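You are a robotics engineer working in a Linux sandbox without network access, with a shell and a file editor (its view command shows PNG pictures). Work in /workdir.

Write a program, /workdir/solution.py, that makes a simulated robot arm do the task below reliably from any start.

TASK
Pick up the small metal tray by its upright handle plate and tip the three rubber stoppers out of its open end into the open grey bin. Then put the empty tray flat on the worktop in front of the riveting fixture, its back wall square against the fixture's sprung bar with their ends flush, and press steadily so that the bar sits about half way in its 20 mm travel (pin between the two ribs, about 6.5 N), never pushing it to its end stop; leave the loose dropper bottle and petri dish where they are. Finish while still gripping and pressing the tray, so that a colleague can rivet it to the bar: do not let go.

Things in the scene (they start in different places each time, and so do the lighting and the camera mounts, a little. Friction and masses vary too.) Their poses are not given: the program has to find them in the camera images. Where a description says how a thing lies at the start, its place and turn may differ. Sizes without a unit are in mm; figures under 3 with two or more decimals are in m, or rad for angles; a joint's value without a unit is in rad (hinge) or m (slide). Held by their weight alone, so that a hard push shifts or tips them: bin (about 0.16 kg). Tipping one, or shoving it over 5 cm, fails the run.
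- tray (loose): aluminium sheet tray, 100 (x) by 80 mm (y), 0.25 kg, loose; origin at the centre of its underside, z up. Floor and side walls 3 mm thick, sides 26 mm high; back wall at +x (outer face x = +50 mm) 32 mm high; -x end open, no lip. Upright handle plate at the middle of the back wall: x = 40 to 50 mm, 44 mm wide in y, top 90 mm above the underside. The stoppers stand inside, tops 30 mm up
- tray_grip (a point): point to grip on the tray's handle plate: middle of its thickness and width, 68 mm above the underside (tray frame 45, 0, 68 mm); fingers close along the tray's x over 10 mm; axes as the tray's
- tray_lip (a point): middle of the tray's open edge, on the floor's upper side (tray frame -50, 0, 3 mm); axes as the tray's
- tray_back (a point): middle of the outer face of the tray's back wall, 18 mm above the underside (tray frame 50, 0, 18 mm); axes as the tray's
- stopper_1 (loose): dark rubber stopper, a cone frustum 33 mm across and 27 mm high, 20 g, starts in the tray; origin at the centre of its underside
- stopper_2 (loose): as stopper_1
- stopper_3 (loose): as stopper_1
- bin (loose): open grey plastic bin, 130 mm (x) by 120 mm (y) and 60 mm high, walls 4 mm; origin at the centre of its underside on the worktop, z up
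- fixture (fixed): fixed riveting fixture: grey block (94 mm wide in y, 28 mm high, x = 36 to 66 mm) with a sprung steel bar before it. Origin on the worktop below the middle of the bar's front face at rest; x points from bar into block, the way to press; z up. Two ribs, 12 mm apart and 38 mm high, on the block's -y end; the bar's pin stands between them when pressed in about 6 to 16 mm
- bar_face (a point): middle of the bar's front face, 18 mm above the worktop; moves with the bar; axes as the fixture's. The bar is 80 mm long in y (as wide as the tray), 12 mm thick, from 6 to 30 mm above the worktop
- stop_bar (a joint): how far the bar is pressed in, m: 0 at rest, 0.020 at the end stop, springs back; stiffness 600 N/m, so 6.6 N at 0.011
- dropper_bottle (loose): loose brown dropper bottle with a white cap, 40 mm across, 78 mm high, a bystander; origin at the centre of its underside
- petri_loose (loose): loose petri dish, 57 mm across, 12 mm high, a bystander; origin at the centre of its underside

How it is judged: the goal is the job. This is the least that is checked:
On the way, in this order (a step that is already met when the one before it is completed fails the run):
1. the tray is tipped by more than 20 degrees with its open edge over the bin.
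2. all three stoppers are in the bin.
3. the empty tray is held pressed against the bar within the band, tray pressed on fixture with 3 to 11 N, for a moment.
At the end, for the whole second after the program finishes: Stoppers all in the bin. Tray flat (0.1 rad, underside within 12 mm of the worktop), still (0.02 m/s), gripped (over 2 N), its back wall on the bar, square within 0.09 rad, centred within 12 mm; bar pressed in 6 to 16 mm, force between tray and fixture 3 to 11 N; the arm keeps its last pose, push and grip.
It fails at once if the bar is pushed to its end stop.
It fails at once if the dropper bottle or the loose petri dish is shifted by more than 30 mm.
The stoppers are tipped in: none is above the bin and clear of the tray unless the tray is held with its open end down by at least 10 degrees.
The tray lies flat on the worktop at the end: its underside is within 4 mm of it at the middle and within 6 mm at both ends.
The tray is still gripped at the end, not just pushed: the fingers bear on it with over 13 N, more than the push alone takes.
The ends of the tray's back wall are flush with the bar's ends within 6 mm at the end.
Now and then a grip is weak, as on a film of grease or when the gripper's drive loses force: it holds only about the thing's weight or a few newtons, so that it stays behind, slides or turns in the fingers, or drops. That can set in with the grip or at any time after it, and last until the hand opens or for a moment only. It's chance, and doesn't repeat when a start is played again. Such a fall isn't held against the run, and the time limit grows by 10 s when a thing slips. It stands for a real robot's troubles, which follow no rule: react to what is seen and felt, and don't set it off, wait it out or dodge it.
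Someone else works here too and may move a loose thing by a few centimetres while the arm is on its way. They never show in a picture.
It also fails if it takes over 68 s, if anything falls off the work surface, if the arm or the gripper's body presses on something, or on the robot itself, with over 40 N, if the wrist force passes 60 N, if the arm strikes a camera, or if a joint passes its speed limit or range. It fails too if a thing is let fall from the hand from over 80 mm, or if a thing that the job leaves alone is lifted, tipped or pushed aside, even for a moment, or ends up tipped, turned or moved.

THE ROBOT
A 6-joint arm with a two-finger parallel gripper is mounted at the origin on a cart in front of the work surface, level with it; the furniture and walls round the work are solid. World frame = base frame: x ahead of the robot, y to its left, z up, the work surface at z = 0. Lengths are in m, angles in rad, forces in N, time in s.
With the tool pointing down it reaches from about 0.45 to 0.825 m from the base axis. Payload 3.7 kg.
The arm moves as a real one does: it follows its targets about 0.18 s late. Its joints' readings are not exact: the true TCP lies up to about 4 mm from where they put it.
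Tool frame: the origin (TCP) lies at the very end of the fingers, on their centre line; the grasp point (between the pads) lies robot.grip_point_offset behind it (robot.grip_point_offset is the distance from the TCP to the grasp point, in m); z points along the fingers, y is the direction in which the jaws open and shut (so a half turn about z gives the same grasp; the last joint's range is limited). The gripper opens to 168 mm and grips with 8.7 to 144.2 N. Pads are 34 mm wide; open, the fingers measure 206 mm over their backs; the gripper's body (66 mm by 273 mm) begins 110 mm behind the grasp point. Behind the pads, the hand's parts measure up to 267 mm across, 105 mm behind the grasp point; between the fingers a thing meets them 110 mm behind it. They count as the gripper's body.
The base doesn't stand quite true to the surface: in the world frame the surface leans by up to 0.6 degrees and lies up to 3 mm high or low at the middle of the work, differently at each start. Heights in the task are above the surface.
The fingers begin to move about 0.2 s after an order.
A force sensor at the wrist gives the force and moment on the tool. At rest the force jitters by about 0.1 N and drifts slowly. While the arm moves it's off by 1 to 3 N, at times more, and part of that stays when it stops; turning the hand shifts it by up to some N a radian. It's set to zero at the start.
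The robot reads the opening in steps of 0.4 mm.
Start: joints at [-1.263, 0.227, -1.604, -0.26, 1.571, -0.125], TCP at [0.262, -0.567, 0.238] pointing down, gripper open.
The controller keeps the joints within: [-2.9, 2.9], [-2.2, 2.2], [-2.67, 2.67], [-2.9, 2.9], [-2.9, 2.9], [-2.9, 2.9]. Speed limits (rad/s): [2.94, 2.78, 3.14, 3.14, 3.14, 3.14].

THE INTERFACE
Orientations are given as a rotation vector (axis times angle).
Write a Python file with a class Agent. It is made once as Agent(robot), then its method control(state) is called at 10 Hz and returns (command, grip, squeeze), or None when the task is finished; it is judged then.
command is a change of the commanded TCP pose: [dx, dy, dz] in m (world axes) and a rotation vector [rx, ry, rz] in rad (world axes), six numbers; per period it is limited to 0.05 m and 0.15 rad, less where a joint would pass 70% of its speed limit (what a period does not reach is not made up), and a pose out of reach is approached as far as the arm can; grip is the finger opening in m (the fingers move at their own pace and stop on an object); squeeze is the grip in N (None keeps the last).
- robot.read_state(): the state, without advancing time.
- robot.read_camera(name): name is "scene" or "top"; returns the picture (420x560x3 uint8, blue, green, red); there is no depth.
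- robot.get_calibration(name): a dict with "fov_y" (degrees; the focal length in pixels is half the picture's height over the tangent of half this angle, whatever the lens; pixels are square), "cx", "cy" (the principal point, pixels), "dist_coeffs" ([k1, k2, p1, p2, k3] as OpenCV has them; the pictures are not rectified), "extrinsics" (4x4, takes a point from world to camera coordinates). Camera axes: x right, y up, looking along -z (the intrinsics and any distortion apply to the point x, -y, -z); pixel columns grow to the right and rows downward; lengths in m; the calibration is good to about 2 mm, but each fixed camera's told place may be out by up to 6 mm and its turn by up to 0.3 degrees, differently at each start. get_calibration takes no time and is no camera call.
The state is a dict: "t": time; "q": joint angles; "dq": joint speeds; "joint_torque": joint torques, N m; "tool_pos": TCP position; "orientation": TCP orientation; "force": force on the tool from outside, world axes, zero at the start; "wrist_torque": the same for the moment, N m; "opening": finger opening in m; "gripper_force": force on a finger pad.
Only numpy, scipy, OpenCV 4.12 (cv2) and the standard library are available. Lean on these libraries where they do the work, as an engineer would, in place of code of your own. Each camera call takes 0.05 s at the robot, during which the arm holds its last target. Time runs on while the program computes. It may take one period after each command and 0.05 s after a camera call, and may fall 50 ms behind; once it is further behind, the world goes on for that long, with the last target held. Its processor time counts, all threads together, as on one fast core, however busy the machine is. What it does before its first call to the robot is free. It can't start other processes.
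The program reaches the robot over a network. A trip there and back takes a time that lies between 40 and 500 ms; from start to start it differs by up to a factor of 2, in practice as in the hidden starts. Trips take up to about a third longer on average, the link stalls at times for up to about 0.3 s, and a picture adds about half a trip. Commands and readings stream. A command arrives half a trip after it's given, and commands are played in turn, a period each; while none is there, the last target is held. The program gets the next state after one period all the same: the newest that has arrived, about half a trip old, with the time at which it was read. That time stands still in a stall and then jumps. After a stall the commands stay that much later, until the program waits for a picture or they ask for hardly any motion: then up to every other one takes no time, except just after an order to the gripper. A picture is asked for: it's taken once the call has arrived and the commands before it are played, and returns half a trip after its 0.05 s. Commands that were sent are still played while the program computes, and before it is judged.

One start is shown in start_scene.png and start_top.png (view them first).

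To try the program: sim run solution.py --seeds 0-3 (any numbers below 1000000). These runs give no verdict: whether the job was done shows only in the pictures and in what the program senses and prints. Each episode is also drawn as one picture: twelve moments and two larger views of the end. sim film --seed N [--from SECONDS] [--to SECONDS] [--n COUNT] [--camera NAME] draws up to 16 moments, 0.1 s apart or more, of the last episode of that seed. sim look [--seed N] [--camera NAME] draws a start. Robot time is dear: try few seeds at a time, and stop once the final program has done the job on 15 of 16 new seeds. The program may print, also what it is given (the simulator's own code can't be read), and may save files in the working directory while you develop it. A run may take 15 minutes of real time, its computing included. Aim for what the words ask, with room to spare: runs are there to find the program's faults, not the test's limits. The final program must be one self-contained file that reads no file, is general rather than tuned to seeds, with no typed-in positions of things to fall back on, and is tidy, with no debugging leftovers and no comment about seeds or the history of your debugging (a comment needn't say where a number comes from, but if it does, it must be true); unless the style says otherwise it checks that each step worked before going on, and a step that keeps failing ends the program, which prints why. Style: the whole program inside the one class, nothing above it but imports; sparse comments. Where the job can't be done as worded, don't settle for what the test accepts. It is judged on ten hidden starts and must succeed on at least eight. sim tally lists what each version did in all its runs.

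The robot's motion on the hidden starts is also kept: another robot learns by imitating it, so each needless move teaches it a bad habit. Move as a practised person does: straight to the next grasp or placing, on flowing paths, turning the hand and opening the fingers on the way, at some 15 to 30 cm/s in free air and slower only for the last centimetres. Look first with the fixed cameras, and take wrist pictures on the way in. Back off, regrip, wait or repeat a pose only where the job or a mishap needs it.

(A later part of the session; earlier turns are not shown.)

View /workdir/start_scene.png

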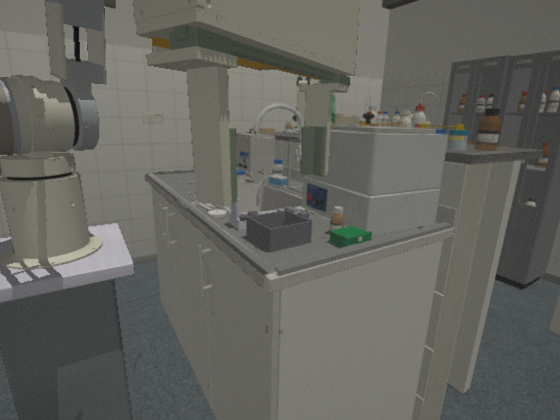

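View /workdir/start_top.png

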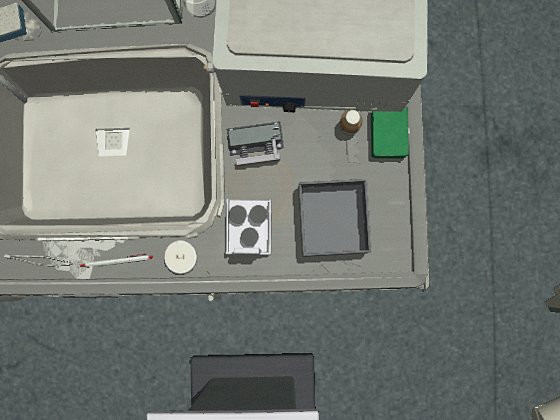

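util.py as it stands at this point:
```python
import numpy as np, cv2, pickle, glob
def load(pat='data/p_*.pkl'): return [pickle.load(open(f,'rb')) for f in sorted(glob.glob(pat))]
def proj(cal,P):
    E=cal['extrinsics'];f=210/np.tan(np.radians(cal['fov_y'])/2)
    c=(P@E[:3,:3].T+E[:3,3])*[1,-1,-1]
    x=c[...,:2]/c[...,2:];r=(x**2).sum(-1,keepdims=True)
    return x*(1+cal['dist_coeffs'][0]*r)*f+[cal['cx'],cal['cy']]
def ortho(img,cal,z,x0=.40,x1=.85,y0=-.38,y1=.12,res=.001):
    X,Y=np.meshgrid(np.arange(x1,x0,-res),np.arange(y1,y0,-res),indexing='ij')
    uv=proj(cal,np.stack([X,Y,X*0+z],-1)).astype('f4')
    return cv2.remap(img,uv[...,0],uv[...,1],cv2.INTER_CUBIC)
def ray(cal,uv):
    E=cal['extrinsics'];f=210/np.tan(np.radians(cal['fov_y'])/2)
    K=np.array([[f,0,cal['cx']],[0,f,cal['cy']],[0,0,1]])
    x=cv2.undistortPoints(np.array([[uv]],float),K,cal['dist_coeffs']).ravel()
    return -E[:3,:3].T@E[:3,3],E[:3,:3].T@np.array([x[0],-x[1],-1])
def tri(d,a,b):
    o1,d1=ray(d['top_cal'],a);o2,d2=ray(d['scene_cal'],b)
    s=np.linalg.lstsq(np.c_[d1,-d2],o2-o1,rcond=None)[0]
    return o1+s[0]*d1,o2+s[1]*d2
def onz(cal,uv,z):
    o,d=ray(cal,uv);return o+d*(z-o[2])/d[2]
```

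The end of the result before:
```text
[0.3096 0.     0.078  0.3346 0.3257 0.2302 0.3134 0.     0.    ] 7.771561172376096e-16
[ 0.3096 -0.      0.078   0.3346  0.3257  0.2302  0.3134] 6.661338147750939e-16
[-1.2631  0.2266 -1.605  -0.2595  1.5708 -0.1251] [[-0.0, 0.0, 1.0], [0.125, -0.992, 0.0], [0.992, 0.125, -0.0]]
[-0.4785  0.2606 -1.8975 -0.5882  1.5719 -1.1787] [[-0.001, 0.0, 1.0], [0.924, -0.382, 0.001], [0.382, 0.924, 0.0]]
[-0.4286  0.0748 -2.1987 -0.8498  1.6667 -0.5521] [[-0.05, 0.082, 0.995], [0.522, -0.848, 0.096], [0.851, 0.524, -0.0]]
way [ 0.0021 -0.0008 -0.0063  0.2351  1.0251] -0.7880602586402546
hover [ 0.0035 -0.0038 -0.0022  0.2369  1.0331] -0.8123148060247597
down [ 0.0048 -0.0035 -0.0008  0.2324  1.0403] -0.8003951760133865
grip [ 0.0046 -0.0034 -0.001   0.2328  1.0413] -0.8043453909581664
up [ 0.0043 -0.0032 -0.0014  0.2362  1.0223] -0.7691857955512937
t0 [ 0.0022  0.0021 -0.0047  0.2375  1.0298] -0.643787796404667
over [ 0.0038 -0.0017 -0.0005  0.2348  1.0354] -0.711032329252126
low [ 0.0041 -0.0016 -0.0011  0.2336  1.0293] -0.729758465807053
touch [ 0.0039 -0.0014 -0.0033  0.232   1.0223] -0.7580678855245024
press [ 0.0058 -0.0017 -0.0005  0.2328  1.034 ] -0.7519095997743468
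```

```bash
cd /workdir; cat > vis.py <<'E'
import cv2
import numpy as np
from scipy.optimize import minimize
from scipy.spatial.transform import Rotation

class Vis:
    def __init__(self):
        cv2.setNumThreads(1)
        self.tray_edges = self.outline(
            (-50, 50, -40, 40, 26, "yY", 1), (0, 50, 22, 40, 32, "X", 1), (0, 50, -40, -22, 32, "X", 1),
            (40, 50, -22, 22, 90, "xXyY", 1), (-50, 0, -37, 37, 3, "x", 1), (-50, 44, -37, 37, 26, "yY", -0.4))
        self.bin_edges = self.outline(
            (-65, 65, -60, 60, 60, "xXyY", 1), (-61, 61, -56, 56, 60, "xXyY", -1),
            (-61, 61, -56, 56, 4, "xXyY", 1), (-65, 65, -60, 60, 0, "xXyY", -1))
        self.fixture_edges = self.outline((0, 12, -40, 40, 30, "xXyY", 1), (36, 66, -47, 47, 28, "xXyY", 1))

    @staticmethod
    def outline(*faces):
        rows = []
        for x0, x1, y0, y1, z, sides, weight in faces:
            ends = {"x": ((x0, y1), (x0, y0)), "y": ((x0, y0), (x1, y0)), "X": ((x1, y0), (x1, y1)), "Y": ((x1, y1), (x0, y1))}
            for side in sides:
                a, b = np.array(ends[side], float)
                length = np.linalg.norm(b - a)
                along = (b - a) / length * np.sign(weight)
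                for p in np.linspace(a, b, int(length / 3) + 2)[1:-1]:
                    rows.append([*p / 1000, z / 1000, *along, 0, abs(weight)])
        return np.array(rows)

    def project(self, name, points):
        cal = self.cal[name]
        local = (points @ cal["extrinsics"][:3, :3].T + cal["extrinsics"][:3, 3]) * [1, -1, -1]
        xy = local[..., :2] / local[..., 2:]
        xy = xy * (1 + cal["dist_coeffs"][0] * (xy ** 2).sum(-1, keepdims=True))
        return (xy * 210 / np.tan(np.radians(cal["fov_y"]) / 2) + [cal["cx"], cal["cy"]]).astype(np.float32)

    def see(self,name,img):
        g=np.log(cv2.cvtColor(img,cv2.COLOR_BGR2GRAY).astype(np.float32)+10)
        self.view[name]=np.dstack([cv2.Scharr(g,-1,1,0,scale=1/16),cv2.Scharr(g,-1,0,1,scale=1/16),np.ones_like(g),g])

    def sample(self,name,points):
        uv=self.project(name,points)
        return cv2.remap(self.view[name],uv.reshape(-1,uv.shape[-2],2),None,cv2.INTER_LINEAR).reshape(*uv.shape[:-1],-1)

    def contrast(self,name,edges,R,t):
        P=edges[:,:3]@R.T+t
        uv=self.project(name,np.stack([P,P+.002*edges[:,3:6]@R.T]))
        d=uv[1]-uv[0];d/=np.linalg.norm(d,axis=1,keepdims=True)
        v=cv2.remap(self.view[name],uv[:1],None,cv2.INTER_LINEAR)[0]
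        return v[:,0]*d[:,1]-v[:,1]*d[:,0],v[:,2]

    def score(self,name,edges,p):
        c,s=np.cos(p[2]),np.sin(p[2]);R=np.array([[c,-s,0],[s,c,0],[0,0,1]])
        d,seen=self.contrast(name,edges,R,np.array([p[0],p[1],0]))
        w=edges[:,6]
        return (w*seen*d/np.hypot(d,SAT)).sum()/((w*seen).sum()+5)

    def walls(self,name,edges,p):
        # keeps the edges whose darker side is a wall that the camera sees
        E=self.cal[name]['extrinsics'];eye=-E[:3,:3].T@E[:3,3]
        eye=Rotation.from_euler('z',-p[2]).apply(eye-[p[0],p[1],0])
        r=eye-edges[:,:3]
        side=np.cross(edges[:,3:6],r)[:,2]/r[:,2]
        side=np.where(edges[:,2]>.03,-side,side)
        return edges[side>.025]

    def search(self,edges,z,yaws,c,half,signed=True,K=5):
        res=.0025;n=int(half/res);ax=np.arange(-n,n+1)*res
        X,Y=np.meshgrid(c[0]+ax,c[1]+ax,indexing='ij')
        v=self.sample('top',np.dstack([X,Y,X*0+z]))
        gx,gy=np.gradient(cv2.GaussianBlur(v[...,3],(0,0),.6));G=(gx+1j*gy)*2
        G=G/np.hypot(abs(G),SAT)*v[...,2]
        if not signed:G=cv2.blur(np.dstack([(G*G).real,(G*G).imag]),(2,2))@[1,1j]
        G=np.dstack([G.real,G.imag]).astype('f4')
        e=edges[abs(edges[:,2]-z)<.03];P=e[:,:2]@[1,1j];N=e[:,3:5]@[1j,-1];r=int(abs(P).max()/res)+2
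        cand=[]
        for a in yaws:
            u=np.exp(1j*a);k=np.zeros((2*r+1,2*r+1),complex);q=P*u/res+r*(1+1j)
            np.add.at(k,(np.rint(q.real).astype(int),np.rint(q.imag).astype(int)),(N*u)**(1 if signed else 2)*e[:,6])
            _,v,_,(j,i)=cv2.minMaxLoc(cv2.matchTemplate(G,np.dstack([k.real,k.imag]).astype('f4'),cv2.TM_CCORR))
            cand.append((v,ax[i+r]+c[0],ax[j+r]+c[1],a))
        return np.array(sorted(cand,reverse=True)[:K])[:,1:]

    def refine(self,f,p,steps):
        r=minimize(lambda q:-f(p+q*steps),np.zeros(len(p)),method='Nelder-Mead',options=dict(initial_simplex=np.vstack([np.zeros(len(p)),np.eye(len(p))])-.25,xatol=.08,fatol=2e-3))
        return -r.fun,p+r.x*steps
SAT=.15
if __name__=='__main__':
    from util import *
    import time
    np.set_printoptions(precision=3,suppress=True,linewidth=200)
    D=load();items=[(i,d['top'],d['top_cal']) for i,d in enumerate(D)]+[(i,cv2.imread('looks/%d.png'%i),D[3]['top_cal']) for i in range(100,160)]+[(-1,cv2.imread('start_top.png'),D[3]['top_cal'])]
    p=Vis();ims=[];S=np.array([.003,.003,.04])
    for i,img,cal in items:
        t=time.process_time();p.cal={'top':cal};p.view={};p.see('top',img);big=cv2.resize(img,None,fx=1.5,fy=1.5);L=[]
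        for m,z,yaws,sg,fl in((p.bin_edges,.06,np.radians(np.arange(-45,45,4)),False,np.pi/2),(p.tray_edges,.026,np.radians(np.arange(-90,90,5)),True,np.pi),(p.fixture_edges,.029,np.radians(np.arange(-45,46,5)),True,0)):
            C=p.search(m,z,yaws,(.56,-.12),.31,sg,3)
            if fl:C=np.vstack([C,C+[0,0,fl]])
            o=[]
            for c in C:
                e=m if sg else p.walls('top',m,c)
                s,q=p.refine(lambda q:p.score('top',e,q),c,S);o.append([s,*q])
            o=np.array(sorted(o,reverse=True));L+=[o[0]];q=o[0,1:]
            far=[x[0] for x in o if np.hypot(*(x[1:3]-q[:2]))>.008 or abs(np.sin((x[3]-q[2])/2))>.1];L+=[round(float(max(far+[0])),2)]
            mm=m if sg else m[m[:,2]>.03]
            for u in p.project('top',Rotation.from_rotvec([0,0,q[2]]).apply(mm[:,:3])+[q[0],q[1],0]): big[int(u[1]*1.5+.75),int(u[0]*1.5+.75)]=(0,0,255)
            if not sg:
                hull=cv2.convexHull(p.project('top',Rotation.from_rotvec([0,0,q[2]]).apply(mm[:,:3])+[q[0],q[1],0]).astype('i4'))
                k=cv2.fillConvexPoly(np.ones((420,560),'f4'),hull,0);p.view['top'][...,2]*=k
        print(i,*L,round(time.process_time()-t,2));ims.append(big[150:460,290:670])
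    ims+=[ims[0]*0]*3
    for k in range(2):cv2.imwrite('/tmp/o%d.png'%k,np.vstack([np.hstack(ims[i:i+6]) for i in range(36*k,36*k+36,6)]))
E
python vis.py
```

```text
0 [ 0.943  0.506 -0.265 -0.143] 0.8 [ 0.805  0.474 -0.043 -0.843] 0.66 [ 0.824  0.593 -0.065  0.057] 0.43 0.35
1 [ 0.948  0.515 -0.213 -0.134] 0.62 [ 0.874  0.494 -0.053 -0.592] 0.73 [ 0.881  0.606 -0.053 -0.171] 0.0 0.34
2 [ 0.953  0.523 -0.279  0.061] 0.36 [ 0.838  0.488 -0.039 -1.084] 0.73 [ 0.887  0.603 -0.114 -0.195] 0.42 0.33
3 [ 0.969  0.5   -0.283 -0.067] 0.37 [ 0.428  0.671 -0.035  1.602] 0.39 [ 0.723  0.559 -0.047  0.065] 0.45 0.33
4 [ 0.972  0.481 -0.27  -0.143] 0.56 [ 0.488  0.421 -0.321 -0.006] 0.49 [ 0.873  0.612 -0.073 -0.094] 0.64 0.33
5 [ 0.97   0.453 -0.288 -0.105] 0.65 [ 0.778  0.464 -0.124  1.212] 0.66 [ 0.883  0.592 -0.053 -0.185] 0.69 0.33
6 [ 0.958  0.531 -0.27  -0.053] 0.6 [ 0.639  0.474 -0.069  4.62 ] 0.5 [ 0.831  0.561 -0.08  -0.051] 0.32 0.34
7 [ 0.968  0.493 -0.258  0.094] 0.59 [ 0.799  0.485 -0.126  0.093] 0.65 [ 0.854  0.583 -0.074 -0.104] 0.37 0.32
100 [ 0.941  0.511 -0.223  0.102] 0.61 [ 0.818  0.498 -0.016 -0.241] 0.6 [ 0.858  0.592 -0.075 -0.197] 0.42 0.32
101 [ 0.963  0.438 -0.276 -0.076] 0.73 [ 0.805  0.448 -0.107  0.157] 0.68 [ 0.878  0.557 -0.128 -0.008] 0.44 0.32
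102 [ 0.905  0.502 -0.307  0.032] 0.59 [ 0.832  0.483 -0.078  1.085] 0.72 [ 0.864  0.592 -0.135 -0.052] 0.0 0.33
103 [ 0.97   0.496 -0.259  0.03 ] 0.7 [ 0.41   0.408 -0.022 -1.58 ] 0.4 [ 0.887  0.566 -0.07   0.125] 0.42 0.33
104 [ 0.593  0.505 -0.3   -0.07 ] 0.38 [ 0.794  0.447 -0.134 -1.284] 0.63 [ 0.849  0.545 -0.136  0.131] 0.44 0.33
105 [ 0.969  0.479 -0.311  0.024] 0.64 [ 0.737  0.469 -0.147  2.102] 0.45 [ 0.859  0.568 -0.096  0.027] 0.0 0.33
106 [ 0.927  0.49  -0.245 -0.122] 0.61 [ 0.801  0.448 -0.054  0.899] 0.55 [ 0.892  0.577 -0.119 -0.043] 0.0 0.34
107 [ 0.969  0.469 -0.268  0.155] 0.66 [ 0.834  0.455 -0.075 -0.16 ] 0.67 [ 0.873  0.558 -0.098  0.087] 0.0 0.35
108 [ 0.959  0.499 -0.253  0.08 ] 0.64 [ 0.775  0.504 -0.067  4.342] 0.57 [ 0.885  0.602 -0.129 -0.115] 0.0 0.35
109 [ 0.966  0.453 -0.291 -0.151] 0.36 [ 0.392  0.62  -0.328  1.51 ] 0.35 [ 0.869  0.557 -0.098 -0.024] 0.36 0.35
110 [ 0.863  0.419 -0.276  0.026] 0.42 [ 0.859  0.489 -0.1    0.29 ] 0.53 [ 0.894  0.581 -0.073 -0.043] 0.0 0.32
111 [ 0.875  0.465 -0.265 -0.108] 0.57 [ 0.798  0.441 -0.065 -1.294] 0.67 [ 0.825  0.538 -0.094  0.092] 0.0 0.32
112 [ 0.957  0.429 -0.267 -0.067] 0.64 [ 0.812  0.467 -0.119  3.426] 0.65 [ 0.857  0.568 -0.083 -0.195] 0.35 0.33
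113 [ 0.954  0.497 -0.24  -0.139] 0.62 [ 0.334  0.649 -0.323 -1.614] 0.33 [ 0.775  0.605 -0.064  0.008] 0.41 0.33
114 [ 0.969  0.448 -0.296 -0.026] 0.67 [ 0.806  0.513 -0.139 -1.261] 0.64 [ 0.86   0.586 -0.073  0.063] 0.45 0.33
115 [ 0.969  0.475 -0.284 -0.045] 0.67 [ 0.758  0.462 -0.105 -0.02 ] 0.6 [ 0.871  0.58  -0.132  0.097] 0.69 0.32
116 [ 0.906  0.483 -0.246 -0.018] 0.77 [ 0.398  0.626 -0.302  1.511] 0.35 [ 0.833  0.554 -0.099  0.144] 0.44 0.33
117 [ 0.932  0.505 -0.304 -0.076] 0.34 [ 0.743  0.47  -0.07   0.031] 0.61 [ 0.883  0.552 -0.063 -0.105] 0.0 0.33
118 [ 0.884  0.491 -0.261  0.102] 0.64 [ 0.878  0.475 -0.123 -0.04 ] 0.72 [ 0.875  0.571 -0.037 -0.138] 0.33 0.33
119 [ 0.964  0.487 -0.244  0.143] 0.37 [ 0.447  0.563 -0.013  0.027] 0.39 [ 0.777  0.549 -0.063  0.053] 0.38 0.32
120 [ 0.959  0.464 -0.204  0.024] 0.95 [ 0.449  0.424 -0.3    3.125] 0.44 [ 0.831  0.565 -0.062  0.079] 0.68 0.32
121 [ 0.911  0.486 -0.263 -0.036] 0.6 [ 0.869  0.459 -0.105  0.095] 0.73 [ 0.799  0.545 -0.103  0.011] 0.4 0.33
122 [ 0.952  0.507 -0.258 -0.12 ] 0.63 [ 0.835  0.474 -0.103  0.279] 0.64 [ 0.848  0.561 -0.056 -0.113] 0.42 0.33
123 [ 0.824  0.486 -0.271 -0.099] 0.63 [ 0.908  0.513 -0.101 -0.943] 0.65 [ 0.902  0.59  -0.037 -0.147] 0.0 0.32
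124 [ 0.958  0.481 -0.278  0.03 ] 0.64 [ 0.825  0.481 -0.087 -0.466] 0.67 [ 0.838  0.573 -0.123  0.102] 0.67 0.33
125 [ 0.936  0.461 -0.204  1.64 ] 0.84 [ 0.711  0.477 -0.066 -0.172] 0.61 [ 0.83   0.571 -0.084 -0.156] 0.6 0.32
126 [ 0.961  0.455 -0.26   0.137] 0.54 [ 0.74   0.476 -0.012 -0.115] 0.64 [ 0.875  0.56  -0.092  0.188] 0.0 0.33
127 [ 0.961  0.492 -0.253  0.043] 0.65 [ 0.788  0.476 -0.068 -0.476] 0.7 [ 0.853  0.596 -0.105  0.009] 0.0 0.32
128 [ 0.966  0.468 -0.268  0.114] 0.54 [ 0.884  0.478 -0.046 -0.588] 0.78 [ 0.915  0.59  -0.127 -0.019] 0.72 0.33
129 [ 0.941  0.474 -0.227 -0.079] 0.76 [ 0.83   0.456 -0.043  0.385] 0.49 [ 0.894  0.579 -0.068  0.121] 0.0 0.33
130 [ 0.964  0.527 -0.248  0.01 ] 0.63 [ 0.834  0.498 -0.052  1.819] 0.78 [ 0.9    0.612 -0.103 -0.016] 0.0 0.35
131 [ 0.963  0.48  -0.258 -0.017] 0.65 [ 0.722  0.523 -0.1   -1.525] 0.66 [ 0.812  0.598 -0.077 -0.173] 0.7 0.34
132 [ 0.939  0.49  -0.244  0.095] 0.6 [ 0.853  0.485 -0.111  0.018] 0.72 [ 0.891  0.6   -0.105  0.122] 0.0 0.33
133 [ 0.962  0.486 -0.259  0.114] 0.68 [ 0.89   0.463 -0.051  0.696] 0.66 [ 0.902  0.586 -0.123  0.025] 0.0 0.33
134 [ 0.959  0.452 -0.298  0.038] 0.38 [ 0.871  0.496 -0.124  1.757] 0.77 [ 0.907  0.575 -0.086  0.101] 0.0 0.33
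135 [ 0.895  0.466 -0.226 -0.028] 0.75 [ 0.883  0.487 -0.063  1.914] 0.78 [ 0.846  0.595 -0.113  0.157] 0.42 0.32
136 [ 0.95   0.511 -0.256 -0.126] 0.45 [ 0.697  0.466 -0.115  0.236] 0.6 [ 0.759  0.583 -0.047 -0.094] 0.67 0.33
137 [ 0.969  0.506 -0.272 -0.045] 0.71 [ 0.749  0.447 -0.068  1.78 ] 0.62 [ 0.882  0.579 -0.125  0.079] 0.45 0.33
138 [ 0.925  0.491 -0.199 -0.115] 0.89 [ 0.362  0.396 -0.314 -0.022] 0.34 [ 0.839  0.549 -0.079  0.159] 0.44 0.33
139 [ 0.96   0.49  -0.276 -0.125] 0.46 [ 0.844  0.466 -0.094 -0.76 ] 0.75 [ 0.874  0.557 -0.118 -0.215] 0.4 0.33
140 [ 0.93   0.502 -0.221 -0.107] 0.54 [ 0.869  0.471 -0.021 -0.791] 0.77 [ 0.886  0.593 -0.078 -0.143] 0.0 0.33
141 [ 0.89   0.476 -0.193 -0.076] 0.86 [ 0.908  0.486 -0.036  2.146] 0.85 [ 0.899  0.582 -0.062 -0.152] 0.0 0.32
142 [ 0.964  0.481 -0.248  0.117] 0.65 [ 0.761  0.473 -0.082 -0.238] 0.54 [ 0.862  0.581 -0.098  0.1  ] 0.44 0.33
143 [ 0.851  0.518 -0.263 -0.115] 0.66 [ 0.781  0.5   -0.084 -0.11 ] 0.66 [ 0.86   0.595 -0.063  0.052] 0.4 0.33
144 [ 0.947  0.48  -0.267  0.1  ] 0.37 [ 0.84   0.502 -0.109  0.112] 0.57 [ 0.818  0.597 -0.034 -0.17 ] 0.56 0.33
145 [ 0.961  0.526 -0.249  0.034] 0.61 [ 0.725  0.527 -0.064 -0.094] 0.42 [ 0.874  0.623 -0.05  -0.171] 0.36 0.33
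146 [ 0.875  0.498 -0.28   0.08 ] 0.56 [ 0.797  0.435 -0.083  4.145] 0.73 [ 0.733  0.577 -0.026 -0.05 ] 0.0 0.33
147 [ 0.959  0.497 -0.252  0.063] 0.78 [ 0.897  0.481 -0.066 -0.386] 0.68 [ 0.891  0.573 -0.032  0.034] 0.68 0.33
148 [ 0.954  0.494 -0.267 -0.109] 0.62 [ 0.766  0.52  -0.055  1.335] 0.53 [ 0.786  0.604 -0.128  0.063] 0.43 0.33
149 [ 0.97   0.447 -0.255  0.107] 0.48 [ 0.778  0.48  -0.056  1.243] 0.57 [ 0.877  0.561 -0.062  0.045] 0.42 0.33
150 [ 0.958  0.493 -0.263 -0.13 ] 0.55 [ 0.831  0.447 -0.091  0.444] 0.68 [ 0.895  0.59  -0.134 -0.092] 0.0 0.33
151 [ 0.766  0.52  -0.287  0.107] 0.55 [ 0.759  0.501 -0.065  1.224] 0.52 [ 0.818  0.568 -0.141  0.05 ] 0.0 0.34
152 [ 0.971  0.493 -0.263 -0.078] 0.37 [ 0.716  0.461 -0.076  2.086] 0.66 [ 0.88   0.572 -0.097 -0.032] 0.0 0.33
153 [ 0.933  0.487 -0.282 -0.002] 0.63 [ 0.801  0.478 -0.078  0.938] 0.65 [ 0.878  0.579 -0.102  0.118] 0.41 0.33
154 [ 0.905  0.489 -0.253 -0.035] 0.61 [ 0.846  0.471 -0.1   -0.296] 0.73 [ 0.893  0.6   -0.031 -0.17 ] 0.66 0.33
155 [ 0.958  0.454 -0.27   0.069] 0.4 [ 0.386  0.641 -0.311  1.539] 0.36 [ 0.761  0.572 -0.026  0.008] 0.61 0.36
156 [ 0.6    0.451 -0.289  1.627] 0.44 [ 0.851  0.461 -0.068  3.896] 0.65 [ 0.885  0.532 -0.13  -0.203] 0.0 0.33
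157 [ 0.95   0.455 -0.262  0.048] 0.44 [ 0.841  0.48  -0.036 -0.105] 0.69 [ 0.852  0.573 -0.12  -0.16 ] 0.43 0.33
158 [ 0.894  0.486 -0.198  1.677] 0.89 [ 0.87   0.445 -0.029  0.43 ] 0.7 [ 0.795  0.569 -0.07   0.003] 0.44 0.33
159 [ 0.957  0.51  -0.291  0.139] 0.83 [ 0.699  0.453 -0.14  -1.409] 0.63 [ 0.694  0.59  -0.043 -0.075] 0.43 0.32
-1 [ 0.931  0.51  -0.173  0.04 ] 0.9 [ 0.859  0.496 -0.02   3.13 ] 0.6 [ 0.854  0.612 -0.038  0.124] 0.56 0.32
```

```bash
cd /workdir; python - <<'E'
s=open('vis.py').read()
s=s.replace('''gx,gy=np.gradient(cv2.GaussianBlur(v[...,3],(0,0),.6));G=(gx+1j*gy)*2
        G=G/np.hypot(abs(G),SAT)*v[...,2]''','''gx,gy=np.gradient(v[...,3]);G=(gx+1j*gy)*2
        G=G/np.hypot(abs(G),.08 if signed else .15)*v[...,2]''').replace("res=.0025","res=.002")
s=s.replace('self.outline((0, 12, -40, 40, 30, "xXyY", 1), (36, 66, -47, 47, 28, "xXyY", 1))','self.outline((0, 12, -40, 40, 30, "xX", 1), (0, 12, -40, 40, 30, "yY", 4), (36, 66, -47, 47, 28, "xX", 1), (36, 66, -47, 47, 28, "yY", 2))')
s=s.replace("np.radians(np.arange(-90,90,5)),True,np.pi)","np.radians(np.arange(-180,180,4)),True,np.pi)").replace("(.56,-.12),.31,sg,3","(.54,-.12),.28,sg,4").replace("-45,46,5","-45,46,3")
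open('vis.py','w').write(s)
E
python vis.py
```

```text
0 [ 0.943  0.506 -0.265 -0.141] 0.8 [ 0.806  0.474 -0.043  5.44 ] 0.66 [ 0.825  0.594 -0.065  0.058] 0.36 0.66
1 [ 0.948  0.515 -0.213 -0.134] 0.62 [ 0.874  0.494 -0.053  5.69 ] 0.73 [ 0.893  0.606 -0.052 -0.175] 0.42 0.66
2 [ 0.953  0.523 -0.279  0.061] 0.36 [ 0.837  0.488 -0.039  5.197] 0.73 [ 0.9    0.603 -0.114 -0.196] 0.33 0.66
3 [ 0.969  0.5   -0.283 -0.068] 0.37 [ 0.555  0.472 -0.128  6.2  ] 0.48 [ 0.684  0.56  -0.047  0.044] 0.5 0.66
4 [ 0.972  0.481 -0.27  -0.144] 0.85 [ 0.776  0.54  -0.113  4.878] 0.64 [ 0.876  0.612 -0.073 -0.094] 0.0 0.65
5 [ 0.97   0.453 -0.288 -0.103] 0.65 [ 0.778  0.464 -0.124  1.211] 0.59 [ 0.873  0.592 -0.053 -0.184] 0.57 0.69
6 [ 0.958  0.531 -0.27  -0.054] 0.6 [ 0.639  0.474 -0.069 -1.662] 0.5 [ 0.813  0.561 -0.08  -0.048] 0.44 0.68
7 [ 0.968  0.492 -0.258  0.094] 0.37 [ 0.799  0.485 -0.126  0.092] 0.65 [ 0.853  0.584 -0.075 -0.101] 0.4 0.66
100 [ 0.941  0.511 -0.223  0.103] 0.61 [ 0.819  0.498 -0.016 -0.242] 0.6 [ 0.859  0.592 -0.075 -0.203] 0.38 0.66
101 [ 0.963  0.438 -0.276 -0.076] 0.73 [ 0.805  0.448 -0.107  0.158] 0.69 [ 0.878  0.557 -0.129  0.011] 0.42 0.67
102 [ 0.905  0.502 -0.307  0.033] 0.56 [ 0.832  0.483 -0.078  1.088] 0.64 [ 0.869  0.592 -0.134 -0.061] 0.0 0.67
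103 [ 0.97   0.496 -0.259  0.032] 0.7 [ 0.791  0.454 -0.023  1.187] 0.44 [ 0.884  0.566 -0.071  0.131] 0.49 0.64
104 [ 0.8    0.506 -0.3   -0.071] 0.68 [ 0.794  0.447 -0.134  5.   ] 0.63 [ 0.856  0.545 -0.136  0.142] 0.57 0.63
105 [ 0.969  0.479 -0.312  0.025] 0.64 [ 0.737  0.469 -0.147  2.104] 0.5 [ 0.862  0.568 -0.096  0.026] 0.38 0.63
106 [ 0.928  0.49  -0.245 -0.123] 0.61 [ 0.801  0.448 -0.054  0.899] 0.55 [ 0.896  0.577 -0.119 -0.043] 0.0 0.64
107 [ 0.969  0.469 -0.268  0.154] 0.66 [ 0.834  0.455 -0.075  6.123] 0.67 [ 0.878  0.558 -0.098  0.093] 0.0 0.64
108 [ 0.959  0.499 -0.253  0.079] 0.37 [ 0.776  0.504 -0.067 -1.943] 0.57 [ 0.899  0.601 -0.13  -0.098] 0.37 0.63
109 [ 0.966  0.453 -0.291 -0.152] 0.79 [ 0.639  0.437 -0.094  1.351] 0.56 [ 0.881  0.558 -0.098 -0.03 ] 0.0 0.65
110 [ 0.863  0.419 -0.276  0.027] 0.45 [ 0.859  0.489 -0.1    0.292] 0.53 [ 0.901  0.581 -0.073 -0.044] 0.56 0.65
111 [ 0.875  0.465 -0.265 -0.108] 0.57 [ 0.799  0.441 -0.065 -1.293] 0.67 [ 0.831  0.538 -0.094  0.106] 0.0 0.65
112 [ 0.957  0.429 -0.267 -0.071] 0.41 [ 0.812  0.467 -0.119  3.425] 0.64 [ 0.866  0.568 -0.083 -0.196] 0.44 0.65
113 [ 0.954  0.497 -0.24  -0.14 ] 0.62 [ 0.583  0.475 -0.077  2.68 ] 0.55 [ 0.717  0.605 -0.064  0.007] 0.49 0.64
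114 [ 0.969  0.448 -0.296 -0.028] 0.67 [ 0.806  0.513 -0.139  5.022] 0.65 [ 0.836  0.586 -0.073  0.06 ] 0.37 0.64
115 [ 0.969  0.476 -0.284 -0.044] 0.67 [ 0.759  0.462 -0.105 -0.022] 0.6 [ 0.858  0.58  -0.132  0.096] 0.36 0.64
116 [ 0.906  0.483 -0.246 -0.017] 0.77 [ 0.738  0.456 -0.066  6.048] 0.59 [ 0.841  0.554 -0.1    0.145] 0.42 0.65
117 [ 0.932  0.505 -0.304 -0.074] 0.46 [ 0.743  0.47  -0.07   0.029] 0.61 [ 0.897  0.552 -0.063 -0.109] 0.59 0.66
118 [ 0.966  0.483 -0.261  0.097] 0.64 [ 0.878  0.475 -0.123 -0.04 ] 0.72 [ 0.885  0.571 -0.037 -0.144] 0.46 0.65
119 [ 0.964  0.487 -0.244  0.142] 0.63 [ 0.784  0.466 -0.02   0.084] 0.63 [ 0.76   0.55  -0.063  0.064] 0.43 0.67
120 [ 0.959  0.464 -0.204  0.025] 0.95 [ 0.464  0.414 -0.295  1.551] 0.42 [ 0.826  0.566 -0.062  0.082] 0.39 0.67
121 [ 0.912  0.486 -0.263 -0.037] 0.6 [ 0.869  0.459 -0.105  0.092] 0.73 [ 0.761  0.545 -0.103  0.017] 0.43 0.65
122 [ 0.952  0.507 -0.258 -0.12 ] 0.47 [ 0.834  0.474 -0.103  0.28 ] 0.64 [ 0.868  0.561 -0.056 -0.115] 0.42 0.67
123 [ 0.824  0.486 -0.271 -0.101] 0.56 [ 0.909  0.513 -0.101  5.341] 0.65 [ 0.916  0.591 -0.036 -0.164] 0.0 0.68
124 [ 0.958  0.481 -0.278  0.027] 0.64 [ 0.825  0.481 -0.087 -0.468] 0.67 [ 0.826  0.573 -0.123  0.106] 0.0 0.67
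125 [ 0.936  0.461 -0.204  1.64 ] 0.84 [ 0.711  0.477 -0.066 -0.172] 0.61 [ 0.84   0.571 -0.083 -0.161] 0.34 0.66
126 [ 0.961  0.455 -0.26   0.136] 0.54 [ 0.526  0.469 -0.011  3.032] 0.48 [ 0.895  0.56  -0.093  0.19 ] 0.0 0.66
127 [ 0.961  0.492 -0.253  0.045] 0.65 [ 0.787  0.476 -0.068  5.808] 0.7 [ 0.862  0.596 -0.105  0.009] 0.39 0.65
128 [ 0.966  0.468 -0.268  0.115] 0.64 [ 0.885  0.478 -0.046 -0.589] 0.78 [ 0.907  0.59  -0.127 -0.017] 0.0 0.64
129 [ 0.941  0.474 -0.227 -0.08 ] 0.76 [ 0.83   0.456 -0.043  0.385] 0.58 [ 0.899  0.579 -0.068  0.122] 0.0 0.65
130 [ 0.964  0.527 -0.248  0.011] 0.44 [ 0.834  0.498 -0.052  1.819] 0.78 [ 0.907  0.612 -0.103 -0.015] 0.0 0.65
131 [ 0.963  0.48  -0.258 -0.018] 0.65 [ 0.721  0.523 -0.1    4.757] 0.66 [ 0.764  0.598 -0.077 -0.178] 0.51 0.64
132 [ 0.939  0.49  -0.244  0.094] 0.33 [ 0.853  0.485 -0.111  0.02 ] 0.73 [ 0.888  0.6   -0.105  0.127] 0.46 0.61
133 [ 0.962  0.486 -0.259  0.114] 0.68 [ 0.89   0.463 -0.051  0.695] 0.66 [ 0.915  0.586 -0.123  0.028] 0.45 0.61
134 [ 0.959  0.452 -0.298  0.036] 0.77 [ 0.871  0.496 -0.124  1.754] 0.77 [ 0.901  0.575 -0.086  0.105] 0.0 0.63
135 [ 0.895  0.466 -0.226 -0.027] 0.61 [ 0.883  0.487 -0.063  1.917] 0.78 [ 0.835  0.595 -0.113  0.159] 0.38 0.62
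136 [ 0.964  0.51  -0.256 -0.13 ] 0.45 [ 0.698  0.466 -0.115  0.238] 0.6 [ 0.717  0.583 -0.047 -0.096] 0.57 0.62
137 [ 0.969  0.506 -0.272 -0.044] 0.51 [ 0.748  0.447 -0.068  1.781] 0.62 [ 0.898  0.578 -0.123  0.056] 0.37 0.63
138 [ 0.926  0.492 -0.199 -0.116] 0.89 [ 0.724  0.456 -0.017  5.177] 0.66 [ 0.838  0.549 -0.079  0.162] 0.35 0.63
139 [ 0.96   0.49  -0.276 -0.124] 0.63 [ 0.844  0.466 -0.094  5.525] 0.75 [ 0.852  0.557 -0.118 -0.205] 0.38 0.62
140 [ 0.93   0.502 -0.221 -0.106] 0.62 [ 0.868  0.471 -0.021  5.493] 0.77 [ 0.886  0.593 -0.079 -0.142] 0.0 0.62
141 [ 0.89   0.476 -0.193 -0.078] 0.86 [ 0.908  0.486 -0.036  2.147] 0.85 [ 0.912  0.582 -0.062 -0.153] 0.0 0.61
142 [ 0.964  0.481 -0.248  0.116] 0.65 [ 0.765  0.473 -0.082 -0.241] 0.54 [ 0.87   0.581 -0.099  0.116] 0.41 0.64
143 [ 0.851  0.518 -0.263 -0.116] 0.74 [ 0.782  0.5   -0.084 -0.11 ] 0.66 [ 0.868  0.596 -0.063  0.05 ] 0.39 0.65
144 [ 0.947  0.48  -0.267  0.102] 0.35 [ 0.84   0.502 -0.109  0.11 ] 0.6 [ 0.819  0.597 -0.034 -0.171] 0.53 0.64
145 [ 0.961  0.526 -0.249  0.035] 0.36 [ 0.727  0.527 -0.064 -0.099] 0.42 [ 0.866  0.623 -0.05  -0.169] 0.47 0.62
146 [ 0.875  0.498 -0.28   0.078] 0.56 [ 0.797  0.435 -0.083  4.146] 0.73 [ 0.833  0.577 -0.037 -0.055] 0.66 0.62
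147 [ 0.959  0.497 -0.252  0.063] 0.49 [ 0.897  0.481 -0.066  5.899] 0.68 [ 0.906  0.573 -0.032  0.035] 0.61 0.62
148 [ 0.954  0.495 -0.267 -0.111] 0.62 [ 0.766  0.52  -0.055  1.334] 0.56 [ 0.733  0.605 -0.128  0.06 ] 0.5 0.63
149 [ 0.97   0.447 -0.255  0.106] 0.65 [ 0.779  0.48  -0.056  1.245] 0.58 [ 0.884  0.561 -0.062  0.05 ] 0.47 0.63
150 [ 0.968  0.492 -0.263 -0.131] 0.53 [ 0.831  0.447 -0.091  0.443] 0.68 [ 0.905  0.59  -0.134 -0.089] 0.42 0.63
151 [ 0.865  0.513 -0.288  0.111] 0.55 [ 0.759  0.501 -0.065  1.223] 0.52 [ 0.819  0.568 -0.141  0.058] 0.0 0.63
152 [ 0.971  0.493 -0.263 -0.078] 0.37 [ 0.713  0.462 -0.076  2.088] 0.66 [ 0.891  0.572 -0.098 -0.021] 0.0 0.64
153 [ 0.933  0.487 -0.282 -0.003] 0.88 [ 0.801  0.478 -0.078  0.939] 0.65 [ 0.892  0.579 -0.102  0.118] 0.4 0.64
154 [ 0.905  0.489 -0.253 -0.034] 0.61 [ 0.846  0.471 -0.1   -0.295] 0.73 [ 0.904  0.6   -0.031 -0.174] 0.0 0.64
155 [ 0.958  0.454 -0.27   0.068] 0.65 [ 0.867  0.499 -0.106  1.646] 0.77 [ 0.884  0.573 -0.035  0.011] 0.56 0.66
156 [ 0.898  0.446 -0.294  0.059] 0.41 [ 0.851  0.461 -0.068  3.897] 0.65 [ 0.889  0.531 -0.13  -0.191] 0.45 0.64
157 [ 0.95   0.455 -0.262  0.047] 0.47 [ 0.841  0.48  -0.036 -0.106] 0.69 [ 0.864  0.573 -0.121 -0.134] 0.49 0.65
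158 [ 0.932  0.481 -0.203  0.114] 0.89 [ 0.87   0.445 -0.029  0.43 ] 0.7 [ 0.773  0.569 -0.07   0.005] 0.44 0.67
159 [ 0.957  0.51  -0.291  0.14 ] 0.54 [ 0.698  0.453 -0.14   4.875] 0.63 [ 0.67   0.59  -0.043 -0.075] 0.56 0.66
-1 [ 0.931  0.51  -0.173  0.04 ] 0.9 [ 0.86   0.496 -0.02   3.129] 0.6 [ 0.841  0.612 -0.038  0.125] 0.44 0.64
```

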